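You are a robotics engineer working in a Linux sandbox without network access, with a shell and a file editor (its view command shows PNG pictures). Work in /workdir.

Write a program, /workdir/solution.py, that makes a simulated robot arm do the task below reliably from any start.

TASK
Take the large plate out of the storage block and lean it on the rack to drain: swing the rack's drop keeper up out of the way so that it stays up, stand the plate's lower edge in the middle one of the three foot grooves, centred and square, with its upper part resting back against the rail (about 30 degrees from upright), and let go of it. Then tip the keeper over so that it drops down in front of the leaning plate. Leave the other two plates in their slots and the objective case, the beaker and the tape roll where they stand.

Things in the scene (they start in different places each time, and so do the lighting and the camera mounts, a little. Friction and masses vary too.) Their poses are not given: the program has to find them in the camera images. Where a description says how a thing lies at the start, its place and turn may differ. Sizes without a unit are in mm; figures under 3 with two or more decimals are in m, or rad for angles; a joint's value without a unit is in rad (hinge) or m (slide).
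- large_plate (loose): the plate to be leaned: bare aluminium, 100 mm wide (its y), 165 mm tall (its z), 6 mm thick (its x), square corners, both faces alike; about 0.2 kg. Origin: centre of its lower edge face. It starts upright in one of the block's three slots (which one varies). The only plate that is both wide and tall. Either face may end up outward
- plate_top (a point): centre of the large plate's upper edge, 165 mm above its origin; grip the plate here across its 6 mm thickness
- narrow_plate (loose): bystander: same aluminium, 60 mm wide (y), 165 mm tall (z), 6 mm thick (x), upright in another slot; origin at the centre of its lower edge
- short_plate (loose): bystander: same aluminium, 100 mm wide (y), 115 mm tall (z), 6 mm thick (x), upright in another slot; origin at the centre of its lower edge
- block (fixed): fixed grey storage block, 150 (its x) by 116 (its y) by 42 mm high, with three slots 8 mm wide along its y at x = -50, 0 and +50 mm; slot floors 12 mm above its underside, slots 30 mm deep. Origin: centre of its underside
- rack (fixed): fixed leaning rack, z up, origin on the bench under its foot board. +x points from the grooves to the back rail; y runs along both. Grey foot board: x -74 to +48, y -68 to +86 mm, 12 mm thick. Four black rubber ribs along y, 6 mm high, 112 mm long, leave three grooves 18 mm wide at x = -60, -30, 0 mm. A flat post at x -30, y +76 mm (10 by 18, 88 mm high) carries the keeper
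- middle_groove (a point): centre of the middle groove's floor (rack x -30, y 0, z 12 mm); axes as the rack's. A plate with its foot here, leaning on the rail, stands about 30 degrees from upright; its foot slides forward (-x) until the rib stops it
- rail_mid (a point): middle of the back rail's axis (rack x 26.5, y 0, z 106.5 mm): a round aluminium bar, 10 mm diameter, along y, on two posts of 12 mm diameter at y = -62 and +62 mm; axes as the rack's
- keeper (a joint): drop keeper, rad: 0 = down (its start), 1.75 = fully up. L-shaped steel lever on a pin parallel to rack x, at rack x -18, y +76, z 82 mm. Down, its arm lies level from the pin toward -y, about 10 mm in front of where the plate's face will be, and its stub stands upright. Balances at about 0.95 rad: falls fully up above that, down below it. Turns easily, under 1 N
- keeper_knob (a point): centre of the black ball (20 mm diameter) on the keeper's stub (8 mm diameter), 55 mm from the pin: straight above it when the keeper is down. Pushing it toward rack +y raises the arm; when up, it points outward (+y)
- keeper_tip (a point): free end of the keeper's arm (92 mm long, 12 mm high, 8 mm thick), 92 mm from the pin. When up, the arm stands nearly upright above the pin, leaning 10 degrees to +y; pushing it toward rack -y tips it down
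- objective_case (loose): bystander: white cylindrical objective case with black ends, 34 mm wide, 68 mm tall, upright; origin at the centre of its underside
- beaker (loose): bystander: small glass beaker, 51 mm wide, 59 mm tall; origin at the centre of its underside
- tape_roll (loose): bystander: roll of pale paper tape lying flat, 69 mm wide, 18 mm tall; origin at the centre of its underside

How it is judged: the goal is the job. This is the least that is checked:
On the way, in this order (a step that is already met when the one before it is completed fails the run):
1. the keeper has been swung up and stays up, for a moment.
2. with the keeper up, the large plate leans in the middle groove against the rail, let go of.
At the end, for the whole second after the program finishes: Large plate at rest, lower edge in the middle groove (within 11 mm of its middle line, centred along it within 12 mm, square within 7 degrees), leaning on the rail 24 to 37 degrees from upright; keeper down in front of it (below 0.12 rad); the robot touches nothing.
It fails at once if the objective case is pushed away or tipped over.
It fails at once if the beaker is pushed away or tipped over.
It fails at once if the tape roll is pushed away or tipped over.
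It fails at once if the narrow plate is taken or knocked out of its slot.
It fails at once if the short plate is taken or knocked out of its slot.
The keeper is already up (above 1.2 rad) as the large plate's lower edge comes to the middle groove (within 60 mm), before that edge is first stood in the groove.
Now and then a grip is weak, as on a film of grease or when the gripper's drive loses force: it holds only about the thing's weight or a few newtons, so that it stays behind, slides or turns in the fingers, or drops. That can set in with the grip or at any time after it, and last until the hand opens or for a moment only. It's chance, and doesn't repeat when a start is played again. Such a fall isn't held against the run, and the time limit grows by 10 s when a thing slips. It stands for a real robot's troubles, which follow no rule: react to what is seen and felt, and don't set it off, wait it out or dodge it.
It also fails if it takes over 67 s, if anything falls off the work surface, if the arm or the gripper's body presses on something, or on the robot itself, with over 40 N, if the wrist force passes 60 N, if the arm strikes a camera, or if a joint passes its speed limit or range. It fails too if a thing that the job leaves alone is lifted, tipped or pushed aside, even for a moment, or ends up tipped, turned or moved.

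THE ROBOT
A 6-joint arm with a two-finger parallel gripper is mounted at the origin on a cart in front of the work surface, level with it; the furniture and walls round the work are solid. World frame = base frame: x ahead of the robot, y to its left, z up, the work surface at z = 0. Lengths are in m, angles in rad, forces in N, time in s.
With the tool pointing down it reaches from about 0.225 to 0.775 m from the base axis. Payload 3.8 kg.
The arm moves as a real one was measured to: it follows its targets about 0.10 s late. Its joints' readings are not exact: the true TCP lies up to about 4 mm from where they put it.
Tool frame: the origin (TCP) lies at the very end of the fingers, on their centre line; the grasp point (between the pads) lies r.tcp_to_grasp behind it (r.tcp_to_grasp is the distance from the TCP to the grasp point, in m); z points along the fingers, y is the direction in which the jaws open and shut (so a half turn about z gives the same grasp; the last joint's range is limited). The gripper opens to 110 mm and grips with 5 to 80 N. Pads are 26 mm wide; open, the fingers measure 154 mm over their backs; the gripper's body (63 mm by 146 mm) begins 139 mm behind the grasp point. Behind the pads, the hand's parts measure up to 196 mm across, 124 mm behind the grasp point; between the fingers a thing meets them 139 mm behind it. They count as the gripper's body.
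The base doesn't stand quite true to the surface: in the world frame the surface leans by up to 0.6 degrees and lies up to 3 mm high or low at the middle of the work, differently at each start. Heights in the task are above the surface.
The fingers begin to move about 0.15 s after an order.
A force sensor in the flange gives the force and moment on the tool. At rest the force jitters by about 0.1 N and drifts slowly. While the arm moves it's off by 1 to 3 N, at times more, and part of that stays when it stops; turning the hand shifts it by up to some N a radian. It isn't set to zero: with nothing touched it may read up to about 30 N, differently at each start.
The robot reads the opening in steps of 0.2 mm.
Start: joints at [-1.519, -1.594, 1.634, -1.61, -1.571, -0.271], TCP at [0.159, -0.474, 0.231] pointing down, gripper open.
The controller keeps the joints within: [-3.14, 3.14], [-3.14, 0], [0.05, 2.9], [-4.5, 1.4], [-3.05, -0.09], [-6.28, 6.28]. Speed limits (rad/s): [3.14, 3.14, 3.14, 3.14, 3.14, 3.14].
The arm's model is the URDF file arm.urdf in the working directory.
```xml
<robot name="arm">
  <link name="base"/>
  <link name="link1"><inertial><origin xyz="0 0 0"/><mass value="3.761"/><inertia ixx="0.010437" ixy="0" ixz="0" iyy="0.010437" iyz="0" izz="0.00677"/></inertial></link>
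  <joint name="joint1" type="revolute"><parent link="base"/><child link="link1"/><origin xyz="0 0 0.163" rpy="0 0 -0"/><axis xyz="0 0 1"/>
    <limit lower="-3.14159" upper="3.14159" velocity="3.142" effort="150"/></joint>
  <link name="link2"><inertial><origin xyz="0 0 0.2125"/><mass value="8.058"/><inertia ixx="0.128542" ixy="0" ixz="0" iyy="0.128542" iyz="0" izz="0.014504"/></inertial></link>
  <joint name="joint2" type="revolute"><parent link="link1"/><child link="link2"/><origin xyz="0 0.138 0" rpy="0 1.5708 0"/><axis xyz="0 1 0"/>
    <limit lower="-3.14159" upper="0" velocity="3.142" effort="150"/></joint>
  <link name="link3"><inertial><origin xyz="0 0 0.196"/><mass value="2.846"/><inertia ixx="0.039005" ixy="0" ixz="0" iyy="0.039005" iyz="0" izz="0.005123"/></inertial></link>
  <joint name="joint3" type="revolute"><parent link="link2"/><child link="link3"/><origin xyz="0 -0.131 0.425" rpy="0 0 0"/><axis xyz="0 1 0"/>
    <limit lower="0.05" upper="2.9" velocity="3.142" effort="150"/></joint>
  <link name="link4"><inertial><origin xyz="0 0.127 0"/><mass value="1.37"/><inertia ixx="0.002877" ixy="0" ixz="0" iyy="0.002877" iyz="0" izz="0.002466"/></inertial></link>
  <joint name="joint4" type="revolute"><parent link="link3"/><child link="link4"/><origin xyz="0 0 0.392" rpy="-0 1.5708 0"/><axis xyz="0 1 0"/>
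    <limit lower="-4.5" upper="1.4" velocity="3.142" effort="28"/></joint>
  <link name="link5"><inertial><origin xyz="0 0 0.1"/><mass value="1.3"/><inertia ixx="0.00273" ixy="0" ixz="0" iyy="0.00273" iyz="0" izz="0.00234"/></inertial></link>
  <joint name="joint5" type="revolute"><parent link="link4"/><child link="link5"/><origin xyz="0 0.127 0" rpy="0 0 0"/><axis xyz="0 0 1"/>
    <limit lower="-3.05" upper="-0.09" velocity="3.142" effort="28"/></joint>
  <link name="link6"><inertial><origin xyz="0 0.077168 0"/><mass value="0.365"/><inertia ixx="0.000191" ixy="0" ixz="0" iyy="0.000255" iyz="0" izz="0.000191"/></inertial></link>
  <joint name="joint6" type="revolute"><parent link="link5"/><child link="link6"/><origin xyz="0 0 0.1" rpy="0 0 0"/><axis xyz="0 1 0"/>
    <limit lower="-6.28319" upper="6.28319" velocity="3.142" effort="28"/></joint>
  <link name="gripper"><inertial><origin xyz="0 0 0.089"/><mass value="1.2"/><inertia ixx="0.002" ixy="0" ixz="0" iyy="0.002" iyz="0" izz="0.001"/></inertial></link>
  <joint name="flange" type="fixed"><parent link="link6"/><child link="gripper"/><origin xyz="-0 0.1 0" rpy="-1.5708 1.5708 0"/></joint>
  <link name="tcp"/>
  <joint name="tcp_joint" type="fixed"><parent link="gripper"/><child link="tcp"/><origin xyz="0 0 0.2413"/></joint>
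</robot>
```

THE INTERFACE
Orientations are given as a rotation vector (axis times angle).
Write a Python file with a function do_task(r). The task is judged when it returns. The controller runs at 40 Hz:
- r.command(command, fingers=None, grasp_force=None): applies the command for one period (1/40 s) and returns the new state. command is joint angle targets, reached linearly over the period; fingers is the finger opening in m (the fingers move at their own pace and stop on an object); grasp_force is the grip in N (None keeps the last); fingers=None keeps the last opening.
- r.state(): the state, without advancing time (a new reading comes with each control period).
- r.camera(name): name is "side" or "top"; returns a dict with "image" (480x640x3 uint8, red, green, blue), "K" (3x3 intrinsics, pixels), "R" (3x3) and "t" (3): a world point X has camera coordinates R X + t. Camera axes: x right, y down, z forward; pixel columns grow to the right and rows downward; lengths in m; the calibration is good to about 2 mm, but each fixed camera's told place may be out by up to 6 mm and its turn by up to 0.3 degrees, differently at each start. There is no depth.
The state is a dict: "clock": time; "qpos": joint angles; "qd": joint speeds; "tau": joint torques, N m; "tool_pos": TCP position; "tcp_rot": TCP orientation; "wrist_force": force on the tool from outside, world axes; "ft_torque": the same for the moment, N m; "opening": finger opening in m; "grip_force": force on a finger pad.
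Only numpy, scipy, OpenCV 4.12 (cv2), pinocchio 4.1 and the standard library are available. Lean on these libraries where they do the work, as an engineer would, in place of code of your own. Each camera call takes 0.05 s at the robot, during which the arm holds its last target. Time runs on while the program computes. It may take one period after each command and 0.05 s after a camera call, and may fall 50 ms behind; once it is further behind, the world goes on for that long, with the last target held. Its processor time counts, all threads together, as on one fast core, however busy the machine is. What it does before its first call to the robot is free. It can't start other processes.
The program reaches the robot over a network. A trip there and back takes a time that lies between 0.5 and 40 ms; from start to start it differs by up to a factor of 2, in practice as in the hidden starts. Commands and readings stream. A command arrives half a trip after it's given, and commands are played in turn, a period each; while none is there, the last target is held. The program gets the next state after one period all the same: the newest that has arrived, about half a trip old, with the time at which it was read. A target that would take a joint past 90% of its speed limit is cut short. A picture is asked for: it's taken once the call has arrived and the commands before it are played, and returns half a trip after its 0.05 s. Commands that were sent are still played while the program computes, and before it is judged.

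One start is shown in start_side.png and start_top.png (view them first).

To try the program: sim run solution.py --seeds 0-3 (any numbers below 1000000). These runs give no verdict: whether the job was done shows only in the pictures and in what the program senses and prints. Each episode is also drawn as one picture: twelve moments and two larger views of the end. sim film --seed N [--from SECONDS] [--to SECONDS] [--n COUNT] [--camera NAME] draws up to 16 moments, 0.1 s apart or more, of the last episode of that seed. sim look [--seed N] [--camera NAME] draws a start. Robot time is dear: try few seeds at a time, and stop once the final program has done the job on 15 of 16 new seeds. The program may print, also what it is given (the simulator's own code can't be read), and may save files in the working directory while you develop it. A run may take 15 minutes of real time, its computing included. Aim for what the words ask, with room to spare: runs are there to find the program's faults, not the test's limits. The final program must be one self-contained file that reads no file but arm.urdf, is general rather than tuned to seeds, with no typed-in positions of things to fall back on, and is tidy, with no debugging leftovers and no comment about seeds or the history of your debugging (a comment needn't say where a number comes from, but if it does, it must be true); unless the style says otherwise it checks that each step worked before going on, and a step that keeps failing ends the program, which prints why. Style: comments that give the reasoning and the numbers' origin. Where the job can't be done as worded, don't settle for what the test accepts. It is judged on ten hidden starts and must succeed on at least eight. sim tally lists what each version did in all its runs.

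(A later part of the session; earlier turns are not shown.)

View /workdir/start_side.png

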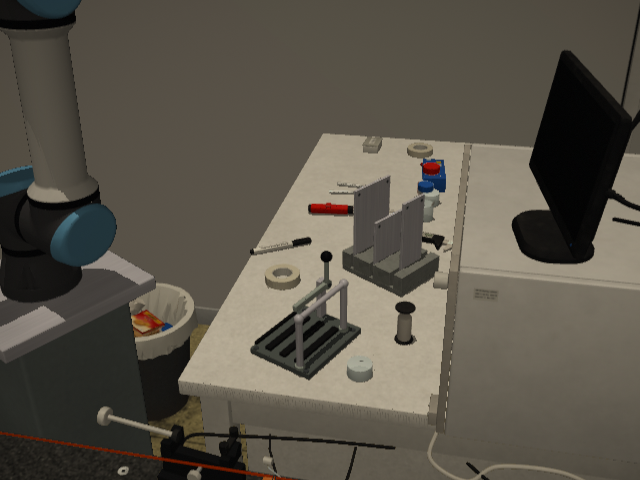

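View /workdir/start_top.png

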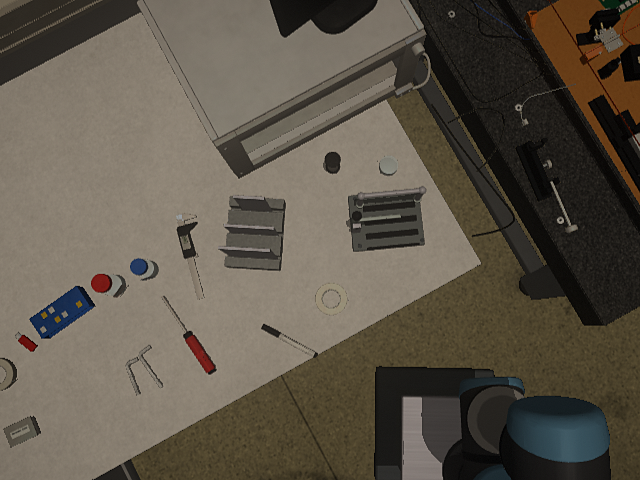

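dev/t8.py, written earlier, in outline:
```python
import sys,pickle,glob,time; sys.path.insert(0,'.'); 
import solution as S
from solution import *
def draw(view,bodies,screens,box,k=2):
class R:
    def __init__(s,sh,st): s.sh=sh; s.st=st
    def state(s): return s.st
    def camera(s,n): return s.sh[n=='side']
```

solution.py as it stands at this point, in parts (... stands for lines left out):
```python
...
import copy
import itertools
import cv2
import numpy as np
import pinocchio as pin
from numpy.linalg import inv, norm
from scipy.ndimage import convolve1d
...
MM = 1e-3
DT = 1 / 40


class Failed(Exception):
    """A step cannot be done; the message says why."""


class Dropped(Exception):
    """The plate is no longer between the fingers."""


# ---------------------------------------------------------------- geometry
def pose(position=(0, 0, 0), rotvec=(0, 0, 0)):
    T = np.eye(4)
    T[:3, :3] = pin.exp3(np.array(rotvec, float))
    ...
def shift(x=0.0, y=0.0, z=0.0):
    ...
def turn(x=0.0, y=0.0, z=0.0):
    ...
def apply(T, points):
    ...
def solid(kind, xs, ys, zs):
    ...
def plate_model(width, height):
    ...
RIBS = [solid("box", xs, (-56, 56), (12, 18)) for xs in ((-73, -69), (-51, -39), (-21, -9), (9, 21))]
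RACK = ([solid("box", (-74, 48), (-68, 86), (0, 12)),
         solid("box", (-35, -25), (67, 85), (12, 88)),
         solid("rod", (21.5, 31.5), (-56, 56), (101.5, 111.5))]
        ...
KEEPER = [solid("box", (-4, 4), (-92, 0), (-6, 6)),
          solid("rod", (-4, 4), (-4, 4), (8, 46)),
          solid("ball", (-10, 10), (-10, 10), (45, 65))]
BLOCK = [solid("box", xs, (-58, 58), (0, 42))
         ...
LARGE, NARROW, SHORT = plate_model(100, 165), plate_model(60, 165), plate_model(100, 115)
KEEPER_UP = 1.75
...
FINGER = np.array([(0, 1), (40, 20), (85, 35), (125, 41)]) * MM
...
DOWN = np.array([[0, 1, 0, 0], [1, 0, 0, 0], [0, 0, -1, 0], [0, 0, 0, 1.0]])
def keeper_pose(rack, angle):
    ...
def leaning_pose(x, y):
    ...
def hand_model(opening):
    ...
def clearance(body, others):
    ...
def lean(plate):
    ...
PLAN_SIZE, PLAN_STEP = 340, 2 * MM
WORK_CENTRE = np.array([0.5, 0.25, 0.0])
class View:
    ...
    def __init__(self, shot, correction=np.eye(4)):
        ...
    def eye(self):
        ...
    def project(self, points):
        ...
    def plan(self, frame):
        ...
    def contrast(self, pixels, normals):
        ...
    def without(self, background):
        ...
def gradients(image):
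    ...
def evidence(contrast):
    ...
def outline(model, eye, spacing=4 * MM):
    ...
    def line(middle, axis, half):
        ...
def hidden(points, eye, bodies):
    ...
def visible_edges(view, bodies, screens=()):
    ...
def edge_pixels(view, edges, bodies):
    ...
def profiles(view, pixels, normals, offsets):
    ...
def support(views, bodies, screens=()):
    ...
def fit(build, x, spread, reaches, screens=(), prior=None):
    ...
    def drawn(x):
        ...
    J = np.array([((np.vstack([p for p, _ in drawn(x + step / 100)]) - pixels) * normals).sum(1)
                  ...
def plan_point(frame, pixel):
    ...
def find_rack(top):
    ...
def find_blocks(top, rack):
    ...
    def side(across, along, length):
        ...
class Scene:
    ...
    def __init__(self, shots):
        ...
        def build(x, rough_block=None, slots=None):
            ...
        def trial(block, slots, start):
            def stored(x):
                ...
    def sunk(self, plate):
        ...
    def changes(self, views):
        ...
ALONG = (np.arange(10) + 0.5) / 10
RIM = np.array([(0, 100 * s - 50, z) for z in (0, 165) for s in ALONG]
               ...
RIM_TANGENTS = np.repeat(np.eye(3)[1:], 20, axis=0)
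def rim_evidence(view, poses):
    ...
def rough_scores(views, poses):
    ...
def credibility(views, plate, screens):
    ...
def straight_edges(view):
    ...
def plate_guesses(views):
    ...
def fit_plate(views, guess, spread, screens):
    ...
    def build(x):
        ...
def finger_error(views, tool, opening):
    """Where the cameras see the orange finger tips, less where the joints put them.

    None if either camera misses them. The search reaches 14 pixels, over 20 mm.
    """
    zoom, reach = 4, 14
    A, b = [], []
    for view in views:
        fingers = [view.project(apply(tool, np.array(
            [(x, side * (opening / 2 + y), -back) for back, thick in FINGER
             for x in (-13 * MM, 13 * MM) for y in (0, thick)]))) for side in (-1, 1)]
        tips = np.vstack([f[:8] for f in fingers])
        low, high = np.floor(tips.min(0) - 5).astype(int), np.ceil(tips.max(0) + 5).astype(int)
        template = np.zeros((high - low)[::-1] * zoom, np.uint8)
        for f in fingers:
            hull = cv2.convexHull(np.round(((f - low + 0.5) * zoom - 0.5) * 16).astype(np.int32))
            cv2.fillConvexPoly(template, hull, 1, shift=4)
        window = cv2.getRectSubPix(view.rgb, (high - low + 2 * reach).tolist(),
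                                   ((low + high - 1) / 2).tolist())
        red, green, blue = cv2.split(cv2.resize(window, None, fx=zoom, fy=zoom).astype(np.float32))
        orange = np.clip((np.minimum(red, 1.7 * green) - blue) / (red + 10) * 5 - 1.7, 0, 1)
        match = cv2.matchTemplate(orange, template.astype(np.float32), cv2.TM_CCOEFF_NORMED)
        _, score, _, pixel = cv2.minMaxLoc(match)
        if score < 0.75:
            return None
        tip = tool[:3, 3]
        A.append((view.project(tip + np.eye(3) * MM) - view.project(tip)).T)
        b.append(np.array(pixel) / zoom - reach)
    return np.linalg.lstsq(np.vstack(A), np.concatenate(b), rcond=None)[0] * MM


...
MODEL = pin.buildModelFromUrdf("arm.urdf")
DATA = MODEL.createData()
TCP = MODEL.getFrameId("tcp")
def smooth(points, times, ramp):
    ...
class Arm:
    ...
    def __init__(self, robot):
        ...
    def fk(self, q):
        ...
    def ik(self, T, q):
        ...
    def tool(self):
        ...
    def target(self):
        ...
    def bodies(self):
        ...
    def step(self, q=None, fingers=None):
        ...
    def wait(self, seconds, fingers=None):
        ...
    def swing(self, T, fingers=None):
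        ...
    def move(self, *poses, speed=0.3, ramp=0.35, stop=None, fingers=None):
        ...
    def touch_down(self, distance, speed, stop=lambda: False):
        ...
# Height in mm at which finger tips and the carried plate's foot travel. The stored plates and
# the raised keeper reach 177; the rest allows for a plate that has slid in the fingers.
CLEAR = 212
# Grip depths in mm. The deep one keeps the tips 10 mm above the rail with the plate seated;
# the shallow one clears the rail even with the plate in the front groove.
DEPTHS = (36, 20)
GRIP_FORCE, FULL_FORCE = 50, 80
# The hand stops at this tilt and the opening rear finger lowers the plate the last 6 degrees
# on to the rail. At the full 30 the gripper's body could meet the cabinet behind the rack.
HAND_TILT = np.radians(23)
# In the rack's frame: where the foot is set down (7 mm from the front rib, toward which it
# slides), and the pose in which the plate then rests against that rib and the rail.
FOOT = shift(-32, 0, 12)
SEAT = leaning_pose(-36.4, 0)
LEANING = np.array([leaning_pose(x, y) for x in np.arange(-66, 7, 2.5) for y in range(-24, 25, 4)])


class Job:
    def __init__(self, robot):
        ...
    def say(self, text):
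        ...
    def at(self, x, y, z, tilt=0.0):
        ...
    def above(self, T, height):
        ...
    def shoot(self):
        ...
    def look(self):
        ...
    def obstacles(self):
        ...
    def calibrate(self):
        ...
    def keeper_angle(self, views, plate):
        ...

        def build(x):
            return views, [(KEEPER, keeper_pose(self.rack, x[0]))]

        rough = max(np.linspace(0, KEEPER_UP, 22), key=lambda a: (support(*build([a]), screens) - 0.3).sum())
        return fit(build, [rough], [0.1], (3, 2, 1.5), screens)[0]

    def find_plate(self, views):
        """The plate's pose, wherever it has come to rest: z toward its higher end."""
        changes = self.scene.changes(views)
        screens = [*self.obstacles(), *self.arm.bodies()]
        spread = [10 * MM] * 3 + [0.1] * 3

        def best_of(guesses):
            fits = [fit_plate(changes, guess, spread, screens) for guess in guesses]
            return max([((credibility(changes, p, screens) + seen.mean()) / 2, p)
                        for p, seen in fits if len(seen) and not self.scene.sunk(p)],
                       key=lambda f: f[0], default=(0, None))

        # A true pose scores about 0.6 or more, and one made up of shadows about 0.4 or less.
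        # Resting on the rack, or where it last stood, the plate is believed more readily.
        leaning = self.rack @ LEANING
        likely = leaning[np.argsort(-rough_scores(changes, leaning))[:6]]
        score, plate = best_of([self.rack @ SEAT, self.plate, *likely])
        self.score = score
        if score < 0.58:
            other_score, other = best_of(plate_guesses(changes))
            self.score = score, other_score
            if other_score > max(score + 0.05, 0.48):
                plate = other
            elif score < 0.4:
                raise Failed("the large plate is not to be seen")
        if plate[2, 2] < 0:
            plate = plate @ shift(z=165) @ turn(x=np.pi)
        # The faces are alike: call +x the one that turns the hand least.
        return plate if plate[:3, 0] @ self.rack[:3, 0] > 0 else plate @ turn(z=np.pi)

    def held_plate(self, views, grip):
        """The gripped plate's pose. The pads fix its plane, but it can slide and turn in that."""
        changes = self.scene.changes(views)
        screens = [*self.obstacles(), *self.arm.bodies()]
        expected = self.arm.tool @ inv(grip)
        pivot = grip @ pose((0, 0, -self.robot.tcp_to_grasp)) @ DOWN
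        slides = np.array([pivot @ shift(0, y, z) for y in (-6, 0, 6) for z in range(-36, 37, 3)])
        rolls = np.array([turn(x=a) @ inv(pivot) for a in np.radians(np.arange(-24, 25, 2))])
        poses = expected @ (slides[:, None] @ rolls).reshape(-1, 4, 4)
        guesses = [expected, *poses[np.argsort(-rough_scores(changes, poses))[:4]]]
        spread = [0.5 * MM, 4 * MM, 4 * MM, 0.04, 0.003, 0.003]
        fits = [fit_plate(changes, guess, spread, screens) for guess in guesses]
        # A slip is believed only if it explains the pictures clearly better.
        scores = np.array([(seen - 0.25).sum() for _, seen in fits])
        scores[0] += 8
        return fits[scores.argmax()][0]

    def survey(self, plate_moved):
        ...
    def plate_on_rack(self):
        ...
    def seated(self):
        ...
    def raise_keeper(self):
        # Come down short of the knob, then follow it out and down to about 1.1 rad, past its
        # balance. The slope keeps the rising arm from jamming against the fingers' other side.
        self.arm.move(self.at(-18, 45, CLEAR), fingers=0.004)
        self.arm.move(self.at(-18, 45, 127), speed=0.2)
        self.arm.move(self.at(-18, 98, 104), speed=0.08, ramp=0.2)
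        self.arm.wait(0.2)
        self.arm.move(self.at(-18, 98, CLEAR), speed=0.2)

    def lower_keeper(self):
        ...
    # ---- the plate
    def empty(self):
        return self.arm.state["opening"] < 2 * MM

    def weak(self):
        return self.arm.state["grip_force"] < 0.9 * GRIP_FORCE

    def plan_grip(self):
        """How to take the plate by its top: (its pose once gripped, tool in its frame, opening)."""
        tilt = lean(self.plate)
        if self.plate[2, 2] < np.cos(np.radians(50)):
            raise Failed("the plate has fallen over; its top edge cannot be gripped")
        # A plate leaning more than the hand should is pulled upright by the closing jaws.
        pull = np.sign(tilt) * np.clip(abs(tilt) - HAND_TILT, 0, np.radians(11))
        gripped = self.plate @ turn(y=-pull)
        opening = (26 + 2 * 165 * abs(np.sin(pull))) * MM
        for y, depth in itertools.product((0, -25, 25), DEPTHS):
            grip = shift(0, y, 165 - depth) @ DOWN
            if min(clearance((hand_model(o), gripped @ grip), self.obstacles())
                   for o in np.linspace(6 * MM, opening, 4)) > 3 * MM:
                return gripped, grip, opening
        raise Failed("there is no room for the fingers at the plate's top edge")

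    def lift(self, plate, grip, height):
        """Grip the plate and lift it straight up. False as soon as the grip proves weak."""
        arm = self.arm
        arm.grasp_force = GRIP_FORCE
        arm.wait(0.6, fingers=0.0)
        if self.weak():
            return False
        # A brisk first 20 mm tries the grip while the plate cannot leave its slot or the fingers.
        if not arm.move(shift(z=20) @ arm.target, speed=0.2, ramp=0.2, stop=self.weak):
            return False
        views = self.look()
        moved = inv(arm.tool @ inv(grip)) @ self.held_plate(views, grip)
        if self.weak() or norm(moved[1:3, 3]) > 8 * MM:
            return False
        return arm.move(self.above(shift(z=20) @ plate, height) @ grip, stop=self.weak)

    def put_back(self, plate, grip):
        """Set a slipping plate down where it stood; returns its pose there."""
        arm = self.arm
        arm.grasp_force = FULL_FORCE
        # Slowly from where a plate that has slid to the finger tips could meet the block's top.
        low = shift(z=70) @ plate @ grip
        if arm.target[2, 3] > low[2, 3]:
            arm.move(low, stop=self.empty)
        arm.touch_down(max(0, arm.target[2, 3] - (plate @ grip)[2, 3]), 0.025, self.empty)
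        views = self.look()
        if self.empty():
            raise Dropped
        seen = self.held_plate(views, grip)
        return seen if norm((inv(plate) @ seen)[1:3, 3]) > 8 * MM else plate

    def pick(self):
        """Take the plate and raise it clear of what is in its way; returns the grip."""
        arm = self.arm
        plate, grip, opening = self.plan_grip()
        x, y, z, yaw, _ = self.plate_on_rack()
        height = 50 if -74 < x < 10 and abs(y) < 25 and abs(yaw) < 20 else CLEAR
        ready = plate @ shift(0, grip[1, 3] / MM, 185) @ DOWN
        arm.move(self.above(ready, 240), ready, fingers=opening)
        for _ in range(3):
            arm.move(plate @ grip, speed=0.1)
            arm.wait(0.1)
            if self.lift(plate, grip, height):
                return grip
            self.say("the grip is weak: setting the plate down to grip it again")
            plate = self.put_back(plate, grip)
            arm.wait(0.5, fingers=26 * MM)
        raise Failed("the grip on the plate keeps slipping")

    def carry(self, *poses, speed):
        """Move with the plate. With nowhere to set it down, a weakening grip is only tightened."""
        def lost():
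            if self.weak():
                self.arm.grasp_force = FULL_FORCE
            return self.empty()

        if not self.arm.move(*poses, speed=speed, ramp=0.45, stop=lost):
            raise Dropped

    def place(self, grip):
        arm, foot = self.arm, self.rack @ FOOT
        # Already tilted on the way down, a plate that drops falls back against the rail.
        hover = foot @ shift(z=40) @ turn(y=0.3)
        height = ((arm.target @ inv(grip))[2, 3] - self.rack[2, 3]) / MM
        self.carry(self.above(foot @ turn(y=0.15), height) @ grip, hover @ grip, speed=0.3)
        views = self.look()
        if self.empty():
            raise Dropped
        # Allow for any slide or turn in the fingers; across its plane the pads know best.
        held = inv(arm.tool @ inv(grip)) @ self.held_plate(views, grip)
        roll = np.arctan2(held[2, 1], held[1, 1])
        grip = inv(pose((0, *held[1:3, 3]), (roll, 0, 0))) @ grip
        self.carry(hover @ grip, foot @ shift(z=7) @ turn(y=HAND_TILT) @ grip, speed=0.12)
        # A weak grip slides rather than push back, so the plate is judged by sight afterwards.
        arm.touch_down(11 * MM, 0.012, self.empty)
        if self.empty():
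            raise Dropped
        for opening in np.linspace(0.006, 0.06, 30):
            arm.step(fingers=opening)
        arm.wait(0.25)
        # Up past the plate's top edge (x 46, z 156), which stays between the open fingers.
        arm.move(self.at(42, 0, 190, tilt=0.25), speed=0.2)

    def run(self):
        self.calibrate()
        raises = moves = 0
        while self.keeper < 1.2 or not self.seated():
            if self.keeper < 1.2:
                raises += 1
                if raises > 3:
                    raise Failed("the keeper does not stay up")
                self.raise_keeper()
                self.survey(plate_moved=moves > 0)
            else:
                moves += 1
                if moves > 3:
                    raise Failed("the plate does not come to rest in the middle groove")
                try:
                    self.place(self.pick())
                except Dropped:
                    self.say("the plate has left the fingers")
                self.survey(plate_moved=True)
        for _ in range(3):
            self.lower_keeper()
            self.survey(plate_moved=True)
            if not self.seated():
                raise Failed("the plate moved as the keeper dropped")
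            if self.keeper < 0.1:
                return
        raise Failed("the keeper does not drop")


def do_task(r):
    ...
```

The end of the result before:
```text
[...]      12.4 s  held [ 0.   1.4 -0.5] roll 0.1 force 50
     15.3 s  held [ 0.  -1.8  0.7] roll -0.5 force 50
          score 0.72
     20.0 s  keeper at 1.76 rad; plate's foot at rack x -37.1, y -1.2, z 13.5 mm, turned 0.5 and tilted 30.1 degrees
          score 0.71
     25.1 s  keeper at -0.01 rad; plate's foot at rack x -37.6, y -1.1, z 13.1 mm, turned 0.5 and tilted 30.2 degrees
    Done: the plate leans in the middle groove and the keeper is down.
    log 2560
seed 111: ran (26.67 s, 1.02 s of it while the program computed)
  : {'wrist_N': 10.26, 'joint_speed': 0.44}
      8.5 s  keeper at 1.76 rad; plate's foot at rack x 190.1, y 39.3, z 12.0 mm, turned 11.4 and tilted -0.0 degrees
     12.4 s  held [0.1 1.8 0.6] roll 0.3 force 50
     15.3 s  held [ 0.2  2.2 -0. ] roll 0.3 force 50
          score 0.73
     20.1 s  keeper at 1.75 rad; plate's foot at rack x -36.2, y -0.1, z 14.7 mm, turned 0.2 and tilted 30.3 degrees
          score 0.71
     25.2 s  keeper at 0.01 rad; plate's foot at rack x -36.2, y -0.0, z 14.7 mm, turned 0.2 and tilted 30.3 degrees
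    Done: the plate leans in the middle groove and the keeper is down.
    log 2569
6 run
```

```bash
cd /workdir; mkdir -p dev/keep; cp dev/logs/* dev/keep/; cat > dev/t9.py <<'E'
import sys,pickle,cv2,numpy as np
a=[]
for arg in sys.argv[1:]:
    n,ii=arg.split(':'); rec=pickle.load(open(f'dev/keep/{n}.pkl','rb'))[1]
    for i in ii.split(','):
        s=rec[int(i)][0]; a.append(np.vstack([s[0]['image'][130:310,230:430,::-1],s[1]['image'][130:370,260:460,::-1]]))
while len(a)%4: a.append(a[0]*0)
cv2.imwrite('dev/z.png',cv2.resize(np.vstack([np.hstack(a[i:i+4]) for i in range(0,len(a),4)]),None,fx=2.4,fy=2.4,interpolation=cv2.INTER_CUBIC))
E
python3 dev/t9.py 2528:1,2,3,4 2532:2,3,6,7
python3 - <<'E'
import pickle,numpy as np
np.set_printoptions(precision=1,suppress=True,linewidth=220)
log=pickle.load(open('/workdir/dev/keep/2528.pkl','rb'))[2]; f0=log[130]['wrist_force']
print([(round(s['clock'],2),np.round(s['wrist_force']-f0).tolist()) for s in log if np.linalg.norm(s['wrist_force']-f0)>7])
log=pickle.load(open('/workdir/dev/keep/2532.pkl','rb'))[2]
print(np.array([s['grip_force'] for s in log if 11.5<s['clock']<17]))
E
```

View /workdir/dev/z.png

```text
[(10.23, [-6.0, -4.0, 5.0]), (10.26, [-6.0, -7.0, 11.0]), (10.28, [-6.0, -8.0, 11.0]), (10.31, [-6.0, -8.0, 10.0]), (10.33, [-6.0, -9.0, 10.0]), (10.36, [-5.0, -9.0, 10.0]), (10.38, [-5.0, -10.0, 10.0]), (10.41, [-5.0, -11.0, 10.0]), (10.43, [-4.0, -11.0, 10.0]), (10.46, [-4.0, -11.0, 10.0]), (10.48, [-5.0, -10.0, 10.0]), (10.51, [-5.0, -11.0, 11.0]), (10.53, [-6.0, -11.0, 11.0]), (10.56, [-6.0, -11.0, 11.0]), (10.58, [-6.0, -12.0, 12.0]), (10.61, [-6.0, -12.0, 12.0]), (10.63, [-5.0, -12.0, 12.0]), (10.66, [-6.0, -12.0, 12.0]), (10.68, [-6.0, -12.0, 12.0]), (10.71, [-6.0, -12.0, 12.0]), (10.73, [-6.0, -11.0, 12.0]), (10.76, [-7.0, -11.0, 12.0]), (10.78, [-7.0, -11.0, 13.0]), (10.81, [-7.0, -12.0, 13.0]), (10.83, [-7.0, -11.0, 12.0]), (10.86, [-7.0, -11.0, 14.0]), (10.88, [-7.0, -11.0, 15.0]), (10.91, [-8.0, -12.0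, 15.0]), (10.93, [-8.0, -11.0, 15.0]), (10.96, [-8.0, -11.0, 16.0]), (10.98, [-9.0, -10.0, 17.0]), (11.01, [-9.0, -10.0, 17.0]), (11.03, [-8.0, -10.0, 17.0]), (11.06, [-9.0, -10.0, 18.0]), (11.08, [-10.0, -9.0, 18.0]), (11.11, [-10.0, -9.0, 19.0]), (11.13, [-11.0, -9.0, 20.0]), (11.16, [-10.0, -8.0, 21.0]), (11.18, [-11.0, -7.0, 21.0]), (11.21, [-12.0, -6.0, 22.0]), (11.23, [-13.0, -6.0, 25.0]), (11.26, [-13.0, -6.0, 24.0]), (11.28, [-13.0, -5.0, 24.0]), (11.31, [-12.0, -6.0, 23.0]), (11.33, [-12.0, -6.0, 23.0]), (11.36, [-10.0, -1.0, 15.0])]
[ 0.   0.   0.   0.   0.   0.   0.   0.   0.   0.   0.   0.   0.   0.   1.4 49.  50.  50.  50.  50.  50.  50.  50.  50.  50.  50.  50.  50.  50.  50.  50.  50.  50.  50.  50.  50.  50.  50.  50.  50.  50.  50.  50.
 50.  50.  50.  50.  50.  50.  80.  80.  80.  80.  80.  80.  80.  80.  80.  80.  80.  80.  80.  80.  80.  80.  80.  80.  80.  80.  80.  80.  80.  80.  80.  80.  80.  80.  80.  80.  80.  80.  80.  80.  80.  80.  80.
 80.  80.  80.  80.  80.  80.  80.  80.  80.  80.  80.  80.  80.  80.  80.  80.  80.  80.  80.  80.  80.  80.  80.  80.   0.   0.   0.   0.   0.   0.   0.   0.   0.   0.   0.   0.   0.   0.   0.   0.   0.   0.   0.
  0.   0.   0.   0.   0.   0.   0.   0.   0.   0.   0.   0.   0.   0.   0.   0.   0.   0.   0.   0.   0.   0.   0.   0.7 49.1 50.  50.  50.  50.  50.  50.  50.  50.  50.  50.  50.  50.  50.  50.  50.  50.  50.  50.
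 50.  50.  50.  50.  50.  50.  50.  50.  50.  50.  50.  50.  50.  50.  50.  50.  50.  50.  50.  50.  50.  50.  50.  50.  50.  50.  50.  50.  50.  50.  50.  50.  50.  50.  50. ]
```

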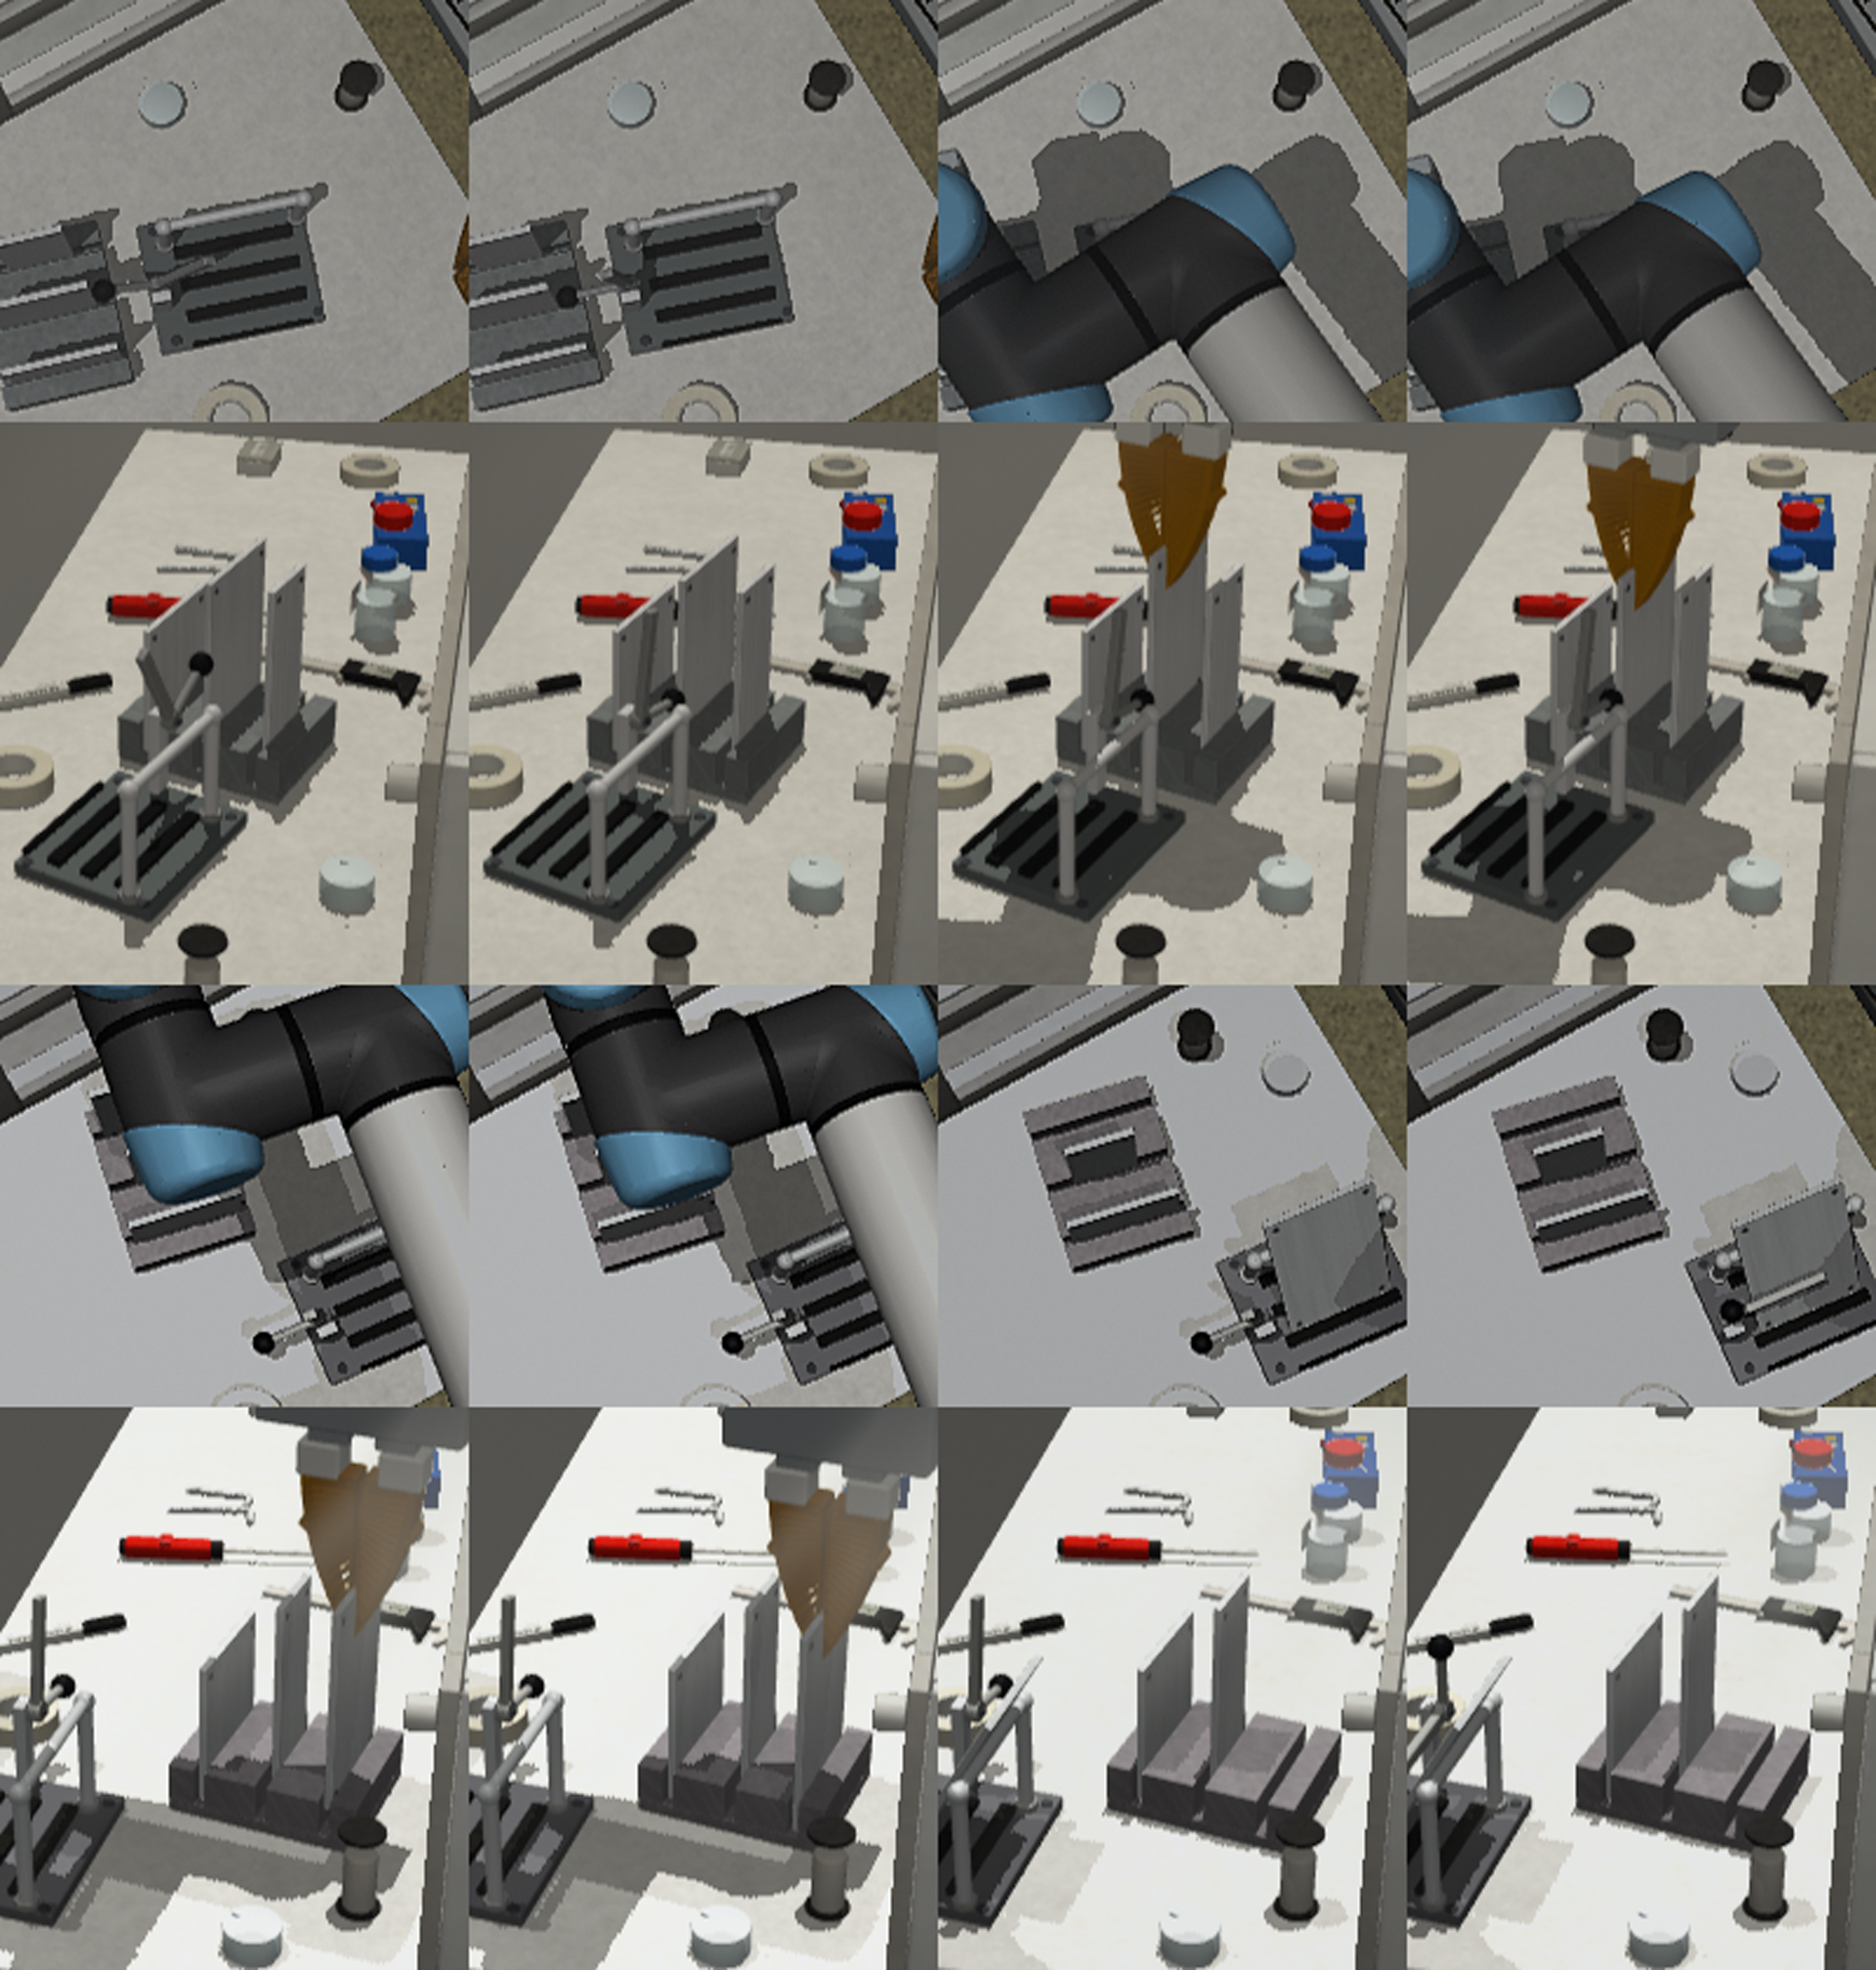

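```bash
cd /workdir; python3 - <<'E'
s=open('solution.py').read()
def rep(a,b):
    global s
    assert a in s,a
    s=s.replace(a,b)
def span(a,b,new):
    global s
    i=s.index(a); j=s.index(b,i); s=s[:i]+new+s[j:]
rep('''class Dropped(Exception):
    """The plate is no longer between the fingers."""''','''class Slipped(Exception):
    """The grip failed and the hand is empty; the message says how."""''')
rep('''        orange = np.clip((np.minimum(red, 1.7 * green) - blue) / (red + 10) * 5 - 1.7, 0, 1)
''','''        # Green is needed too, which leaves out red things. Glare pales the colour, so the
        # threshold lies midway between the window's own background and fingers.
        orange = (np.minimum(red, 1.7 * green) - blue) / (red + 10)
        pale, full = np.percentile(orange, (25, 92)).tolist()
        orange = np.clip(((orange - pale) / (full - pale + 1e-6) - 0.45) * 4 + 0.5, 0, 1)
''')
span("# The hand stops at this tilt","# In the rack's frame: where",'''# The hand stops at this tilt and the opening rear finger lowers the plate the rest of the way
# on to the rail. Tilted further, the gripper's body can meet the oven behind the rack.
HAND_TILT = np.radians(15)
# The jaws' opening that leaves the top edge of a plate free when it leans 15 degrees more than
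# the hand: 43 mm for the lean, 3 for its thickness and 6 to spare, on each side.
SWING, WIDE = np.radians(15), 104 * MM
# The opening for an upright plate, which leaves the fingers' backs 12 mm from its neighbours.
NARROW_OPENING = 26 * MM
''')
span("    def find_plate","        if plate[2, 2] < 0:",'''    def find_plate(self, views):
        """The plate's pose, wherever it has come to rest: z toward its higher end."""
        changes = self.scene.changes(views)
        screens = [*self.obstacles(), *self.arm.bodies()]

        def best_of(guesses, spread):
            fits = [fit_plate(changes, guess, spread, screens) for guess in guesses]
            return max([((credibility(changes, p, screens) + seen.mean()) / 2, p)
                        for p, seen in fits if len(seen) and not self.scene.sunk(p)],
                       key=lambda f: f[0], default=(0, None))

        # First the poses in which it can rest on the rack or in its slot. Their fits are held
        # close, for the side camera may see the plate edge-on and then says little about it.
        resting = np.vstack([self.rack @ LEANING, [self.scene.plate @ shift(y=y) for y in range(-45, 46, 3)]])
        likely = resting[np.argsort(-rough_scores(changes, resting))[:8]]
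        score, plate = best_of([self.rack @ SEAT, *likely], [0.3 * MM, 3 * MM, 0.3 * MM, 0.003, 0.003, 0.02])
        self.score = score
        # A true pose scores about 0.55 or more, and one made up of shadows under 0.5.
        if score < 0.55:
            other_score, other = best_of(plate_guesses(changes), [10 * MM] * 3 + [0.1] * 3)
            self.score = score, other_score
            if other_score > max(score + 0.08, 0.52):
                plate = other
            elif score < 0.4:
                raise Failed("the large plate is not to be seen")
''')
rep('''        # A slip is believed only if it explains the pictures clearly better.
        scores = np.array([(seen - 0.25).sum() for _, seen in fits])
        scores[0] += 8
''','''        # A slip is believed only if it explains the pictures clearly better; more so if none was felt.
        scores = np.array([(seen - 0.25).sum() for _, seen in fits])
        scores[0] += 5 if self.arm.grasp_force == FULL_FORCE else 20
''')
span("        # Come down short of the knob","        self.arm.move(self.at(-18, 98, 104)",'''        # Come down short of the knob, then follow it out and down to about 1.1 rad, past its
        # balance. The slope keeps the rising arm from jamming against the fingers' other side.
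        y = 45 + 45 * np.sin(max(0, self.keeper))
        self.arm.move(self.above(self.arm.target, CLEAR), self.at(-18, y, CLEAR), fingers=0.004)
        self.arm.move(self.at(-18, y, 127), speed=0.2)
''')
span("    def plan_grip","    def carry",'''    def plan_grip(self):
        """How to take the plate by its top: (its pose once gripped, tool in its frame, opening)."""
        if self.plate[2, 2] < np.cos(np.radians(50)):
            raise Failed("the plate has fallen over, and its top edge cannot be gripped")
        # A plate leaning more than the hand should is pulled up by the closing jaws.
        tilt = lean(self.plate)
        pull = np.clip(abs(tilt) - HAND_TILT, 0, SWING)
        gripped = self.plate @ turn(y=-np.sign(tilt) * pull)
        opening = np.interp(pull, (0, SWING), (NARROW_OPENING, WIDE))
        for y, depth in itertools.product((0, -25, 25), DEPTHS):
            grip = shift(0, y, 165 - depth) @ DOWN
            if min(clearance((hand_model(o), gripped @ grip), self.obstacles())
                   for o in np.linspace(6 * MM, opening, 6)) > 3 * MM:
                return gripped, grip, opening
        raise Failed("there is no room for the fingers at the plate's top edge")

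    def take_hold(self, plate, grip, opening):
        arm = self.arm
        ready = plate @ grip @ shift(z=-55)
        arm.move(self.above(ready, 240), ready, fingers=opening)
        arm.move(plate @ grip, speed=0.1)
        arm.grasp_force = GRIP_FORCE
        self.set_jaws(opening, 0.0)
        arm.wait(0.2)

    def let_go(self, opening):
        self.set_jaws(6 * MM, opening)
        self.arm.move(self.arm.target @ shift(z=-55), speed=0.15)

    def set_jaws(self, start, end):
        """At 80 mm/s, so that a plate leaning on a finger follows it without a knock."""
        for opening in np.linspace(start, end, round(abs(end - start) / (2 * MM)) + 1):
            self.arm.step(fingers=opening)
        self.arm.wait(0.25)

    def room_needed(self):
        """How far in mm the stored plate must slide along its slot to let the knob swing past."""
        for y in (0, 10, 20, 30):
            if all(clearance((KEEPER, keeper_pose(self.rack, a)), [(LARGE, self.plate @ shift(y=y))]) > MM
                   for a in np.linspace(0.9, KEEPER_UP, 6)):
                return y
        return 0

    def make_room(self, distance):
        plate, grip, opening = self.plan_grip()
        self.take_hold(plate, grip, opening)
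        self.arm.move(*(plate @ shift(0, y, z) @ grip for y, z in ((0, 4), (distance, 4), (distance, 1))),
                      speed=0.04, ramp=0.2)
        self.let_go(opening)

    def lift(self, plate, grip, height):
        """Lift the gripped plate straight up. False as soon as the grip proves weak."""
        arm = self.arm
        # A brisk first 20 mm tries the grip while the plate cannot leave its slot or the fingers.
        if self.weak() or not arm.move(shift(z=20) @ arm.target, speed=0.2, ramp=0.2, stop=self.weak):
            return False
        views = self.look()
        slide = (grip @ inv(arm.tool) @ self.held_plate(views, grip))[2, 3]
        if self.weak() or slide < -8 * MM:
            return False
        return arm.move(self.above(shift(z=20) @ plate, height) @ grip, stop=self.weak)

    def put_back(self, plate, grip, opening):
        """Set a slipping plate down where it stood."""
        arm = self.arm
        arm.grasp_force = FULL_FORCE
        # Slowly from where a plate that has slid to the finger tips could meet the block's top.
        low = shift(z=70) @ plate @ grip
        if arm.target[2, 3] > low[2, 3]:
            arm.move(low, stop=self.empty)
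        if not self.empty():
            arm.touch_down(max(0, arm.target[2, 3] - (plate @ grip)[2, 3]), 0.025, self.empty)
        self.let_go(opening)

    def pick(self):
        """Take the plate and raise it clear of what is in its way; returns the grip."""
        plate, grip, opening = self.plan_grip()
        x, y, _, yaw, _ = self.plate_on_rack()
        on_rack = -74 < x < 10 and abs(y) < 25 and abs(yaw) < 20
        self.take_hold(plate, grip, opening)
        if not self.lift(plate, grip, 50 if on_rack else CLEAR):
            self.put_back(plate, grip, opening)
            raise Slipped("the grip was weak, so the plate was set down again")
        return grip

''')
rep('''speed=speed, ramp=0.45, stop=lost):
            raise Dropped''','''speed=speed, ramp=0.45, stop=lost):
            raise Slipped("the plate dropped on the way")''')
span("    def place","        for _ in range(3):\n            self.lower",'''    def place(self, grip):
        arm, foot = self.arm, self.rack @ FOOT
        # Already tilted on the way down, a plate that drops falls back against the rail.
        tilted = foot @ turn(y=HAND_TILT)
        hover = shift(z=45) @ tilted
        height = ((arm.target @ inv(grip))[2, 3] - self.rack[2, 3]) / MM
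        self.carry(self.above(foot @ turn(y=HAND_TILT / 2), height) @ grip, hover @ grip, speed=0.3)
        # Allow for any slide or turn in the fingers; across its plane the pads know best.
        views = self.look()
        held = grip @ inv(arm.tool) @ self.held_plate(views, grip)
        grip = inv(pose((0, *held[1:3, 3]), (np.arctan2(held[2, 1], held[1, 1]), 0, 0))) @ grip
        self.carry(hover @ grip, shift(z=10) @ tilted @ grip, speed=0.12)
        # A weak grip slides rather than push back, so the result is judged by sight afterwards.
        arm.touch_down(15 * MM, 0.015, self.empty)
        self.let_go(WIDE)

    def run(self):
        self.calibrate()
        distance = self.room_needed()
        if distance:
            self.say(f"the large plate is in the knob's way: sliding it {distance} mm along its slot")
            self.make_room(distance)
        raises = moves = 0
        while self.keeper < 1.2 or not self.seated():
            if self.keeper < 1.2:
                raises += 1
                if raises > 3:
                    raise Failed("the keeper does not stay up")
                self.raise_keeper()
                self.survey(plate_moved=moves > 0 or distance > 0)
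            else:
                moves += 1
                if moves > 4:
                    raise Failed("the plate could not be brought to rest in the middle groove")
                try:
                    self.place(self.pick())
                except Slipped as how:
                    self.say(how)
                self.survey(plate_moved=True)
''')
open('solution.py','w').write(s)
E
OMP_NUM_THREADS=1 OPENBLAS_NUM_THREADS=1 python3 dev/t8.py
cat > dev/t10.py <<'E'
import sys; sys.path.insert(0,'dev')
from t8 import *
for f in sorted(glob.glob(sys.argv[1])):
    shots,rec,log,err=pickle.load(open(f,'rb'))
    j=Job(R(shots[0],log[0])); j.keeper=1.75
    def V(i): j.arm.state=rec[i][1]; return [View(s,c) for s,c in zip(rec[i][0],j.scene.corrections)]
    v=V(0); print(f[-8:],err*1e3,finger_error(v,j.arm.tool,j.arm.state['opening'])*1e3,j.room_needed()); j.arm.error=err
    for i in range(1,len(rec)):
        v=V(i)
        if abs(j.arm.tool[2,3]-.27)<.006 and j.arm.tool[1,3]<j.rack[1,3]-.15:
            if i==len(rec)-1: j.keeper=0
            try: j.plate=j.find_plate(v); print('   ',i,np.array(j.plate_on_rack()),j.seated(),np.round(np.array(j.score)*100))
            except Failed as e: print(e)
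E
python3 dev/t10.py 'dev/keep/*'
python3 - <<'E'
import pickle,glob,cv2,numpy as np
a=[cv2.resize(np.hstack([s[0]['image'][100:360,180:480],s[1]['image'][120:380,200:500]])[:,:,::-1],None,fx=.45,fy=.45,interpolation=cv2.INTER_AREA) for s in (pickle.load(open(f,'rb')) for f in sorted(glob.glob('/workdir/dev/starts/*')))][:77]
cv2.imwrite('/workdir/dev/z.png',np.vstack([np.hstack(a[i:i+7]) for i in range(0,77,7)]))
E
```

View /workdir/dev/z.png

```text
1541.pkl held [0.  0.2 0.2] [-0.  -0.1 -0. ] 0.08 the large plate is not to be seen
1542.pkl held [ 0.2  4.3 -2.1] [0. 0. 0.] 0.07 the large plate is not to be seen
1543.pkl held [-0.  -0.3 -0.1] [-0.1  0.   0. ] 0.07 0.12 [-15.8   2.9  19.5   0.2  21.4] False 73.0 keeper 1.75 0.129 0.05928889713346401
1544.pkl held [ 0.1  0.7 -3.9] [-0.5 -0.  -0. ] 0.07 the large plate is not to be seen
1581.pkl held [-0.   0.1  0.4] [ 0.2  0.  -0. ] 0.07 0.56 [-34.  105.5   9.7  27.7  53.8] False [14. 66.] keeper 1.69 the plate has fallen over, and its top edge cannot be gripped
1585.pkl held [ 0.   0.6 -0.2] [ 0.2 -0.  -0. ] 0.07 0.54 [-218.5  260.6    4.   109.8  -89.9] False [20. 54.] keeper 1.75 the plate has fallen over, and its top edge cannot be gripped
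1588.pkl held [-0.   0.6  0.1] [-0.1  0.   0. ] 0.07 0.12 [-23.6  -1.3  13.5   0.   24. ] False 56.0 keeper 1.69 0.129 0.07288646699652973
1609.pkl held [-0.   1.   0.5] [0.5 0.  0. ] 0.07 0.12 [-16.   -0.9  19.5   0.1  21.4] False 72.0 keeper 1.74 0.129 0.05832956187431866
1617.pkl held [ 0.1 -2.1  1. ] [-0.7  0.  -0. ] 0.06 0.12 [-180.7  191.2   12.    61.4    0. ] False 74.0 keeper 1.74 0.129 0.026000000000000002
1625.pkl held [ 0.   0.7 -0.5] [-0.2  0.   0. ] 0.07 0.13 [-33.6  -7.8  13.5  -0.2  28.7] True 55.0 keeper 1.76 0.129 0.09739371731477847
1628.pkl held [0.  3.2 0.4] [ 0.8 -0.   0. ] 0.06 0.72 [ 8.7 42.8 60.9 29.3 33.4] False [21. 70.] keeper 1.76 the plate has fallen over, and its top edge cannot be gripped
1641.pkl held [ 0.   1.4 -0.4] [-0.  0.  0.] 0.07 0.55 [-51.5  48.2  18.   62.4  16.1] False [21. 68.] keeper 1.74 there is no room for the fingers at the plate's top edge
2528.pkl [-0.3 -2.   1.1] [ 0.1 -1.6  0.7] 20
    1 [-19.8 183.8  12.    2.1   0. ] False 70.0
    2 [-20.  190.7  12.    2.1   0. ] False 67.0
the large plate is not to be seen
the large plate is not to be seen
2530.pkl [-5.6 -0.7  4.3] [-5.3 -0.5  4.3] 10
    1 [ -9.1 190.7  12.   -2.4  -0. ] False 65.0
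    4 [-36.5  -0.1  13.5  -0.   30. ] True 62.0
    5 [-36.5  -0.2  13.5   0.1  30. ] True 61.0
2531.pkl [ 1.8 -2.8  0.5] [ 1.3 -2.   0. ] 0
    1 [-113.2  226.1   12.     1.9    0. ] False 68.0
2532.pkl [-3.2  6.9  4.6] [-3.4  7.2  4.4] 0
    1 [210.4 134.7  12.   -5.4  -0. ] False 70.0
    6 [-36.1  -0.7  13.5  -0.3  29.8] True 62.0
    7 [-36.5  -0.7  13.5  -0.1  30. ] True 60.0
2560.pkl [1.7 1.8 0.9] [1.5 2.5 0.5] 0
    1 [  8.4 176.3  12.    4.3   0. ] False 63.0
    4 [-36.5  -0.5  13.5  -0.1  30. ] True 71.0
    5 [-36.5  -0.3  13.5  -0.1  30. ] True 70.0
2569.pkl [ 2.6 -2.9 -1.1] [ 2.4 -2.7 -0.7] 0
    1 [190.2  38.9  12.   11.6   0. ] False 67.0
    4 [-36.1   0.1  13.6   0.   29.9] True 73.0
    5 [-36.1   0.2  13.6   0.   29.9] True 72.0
```

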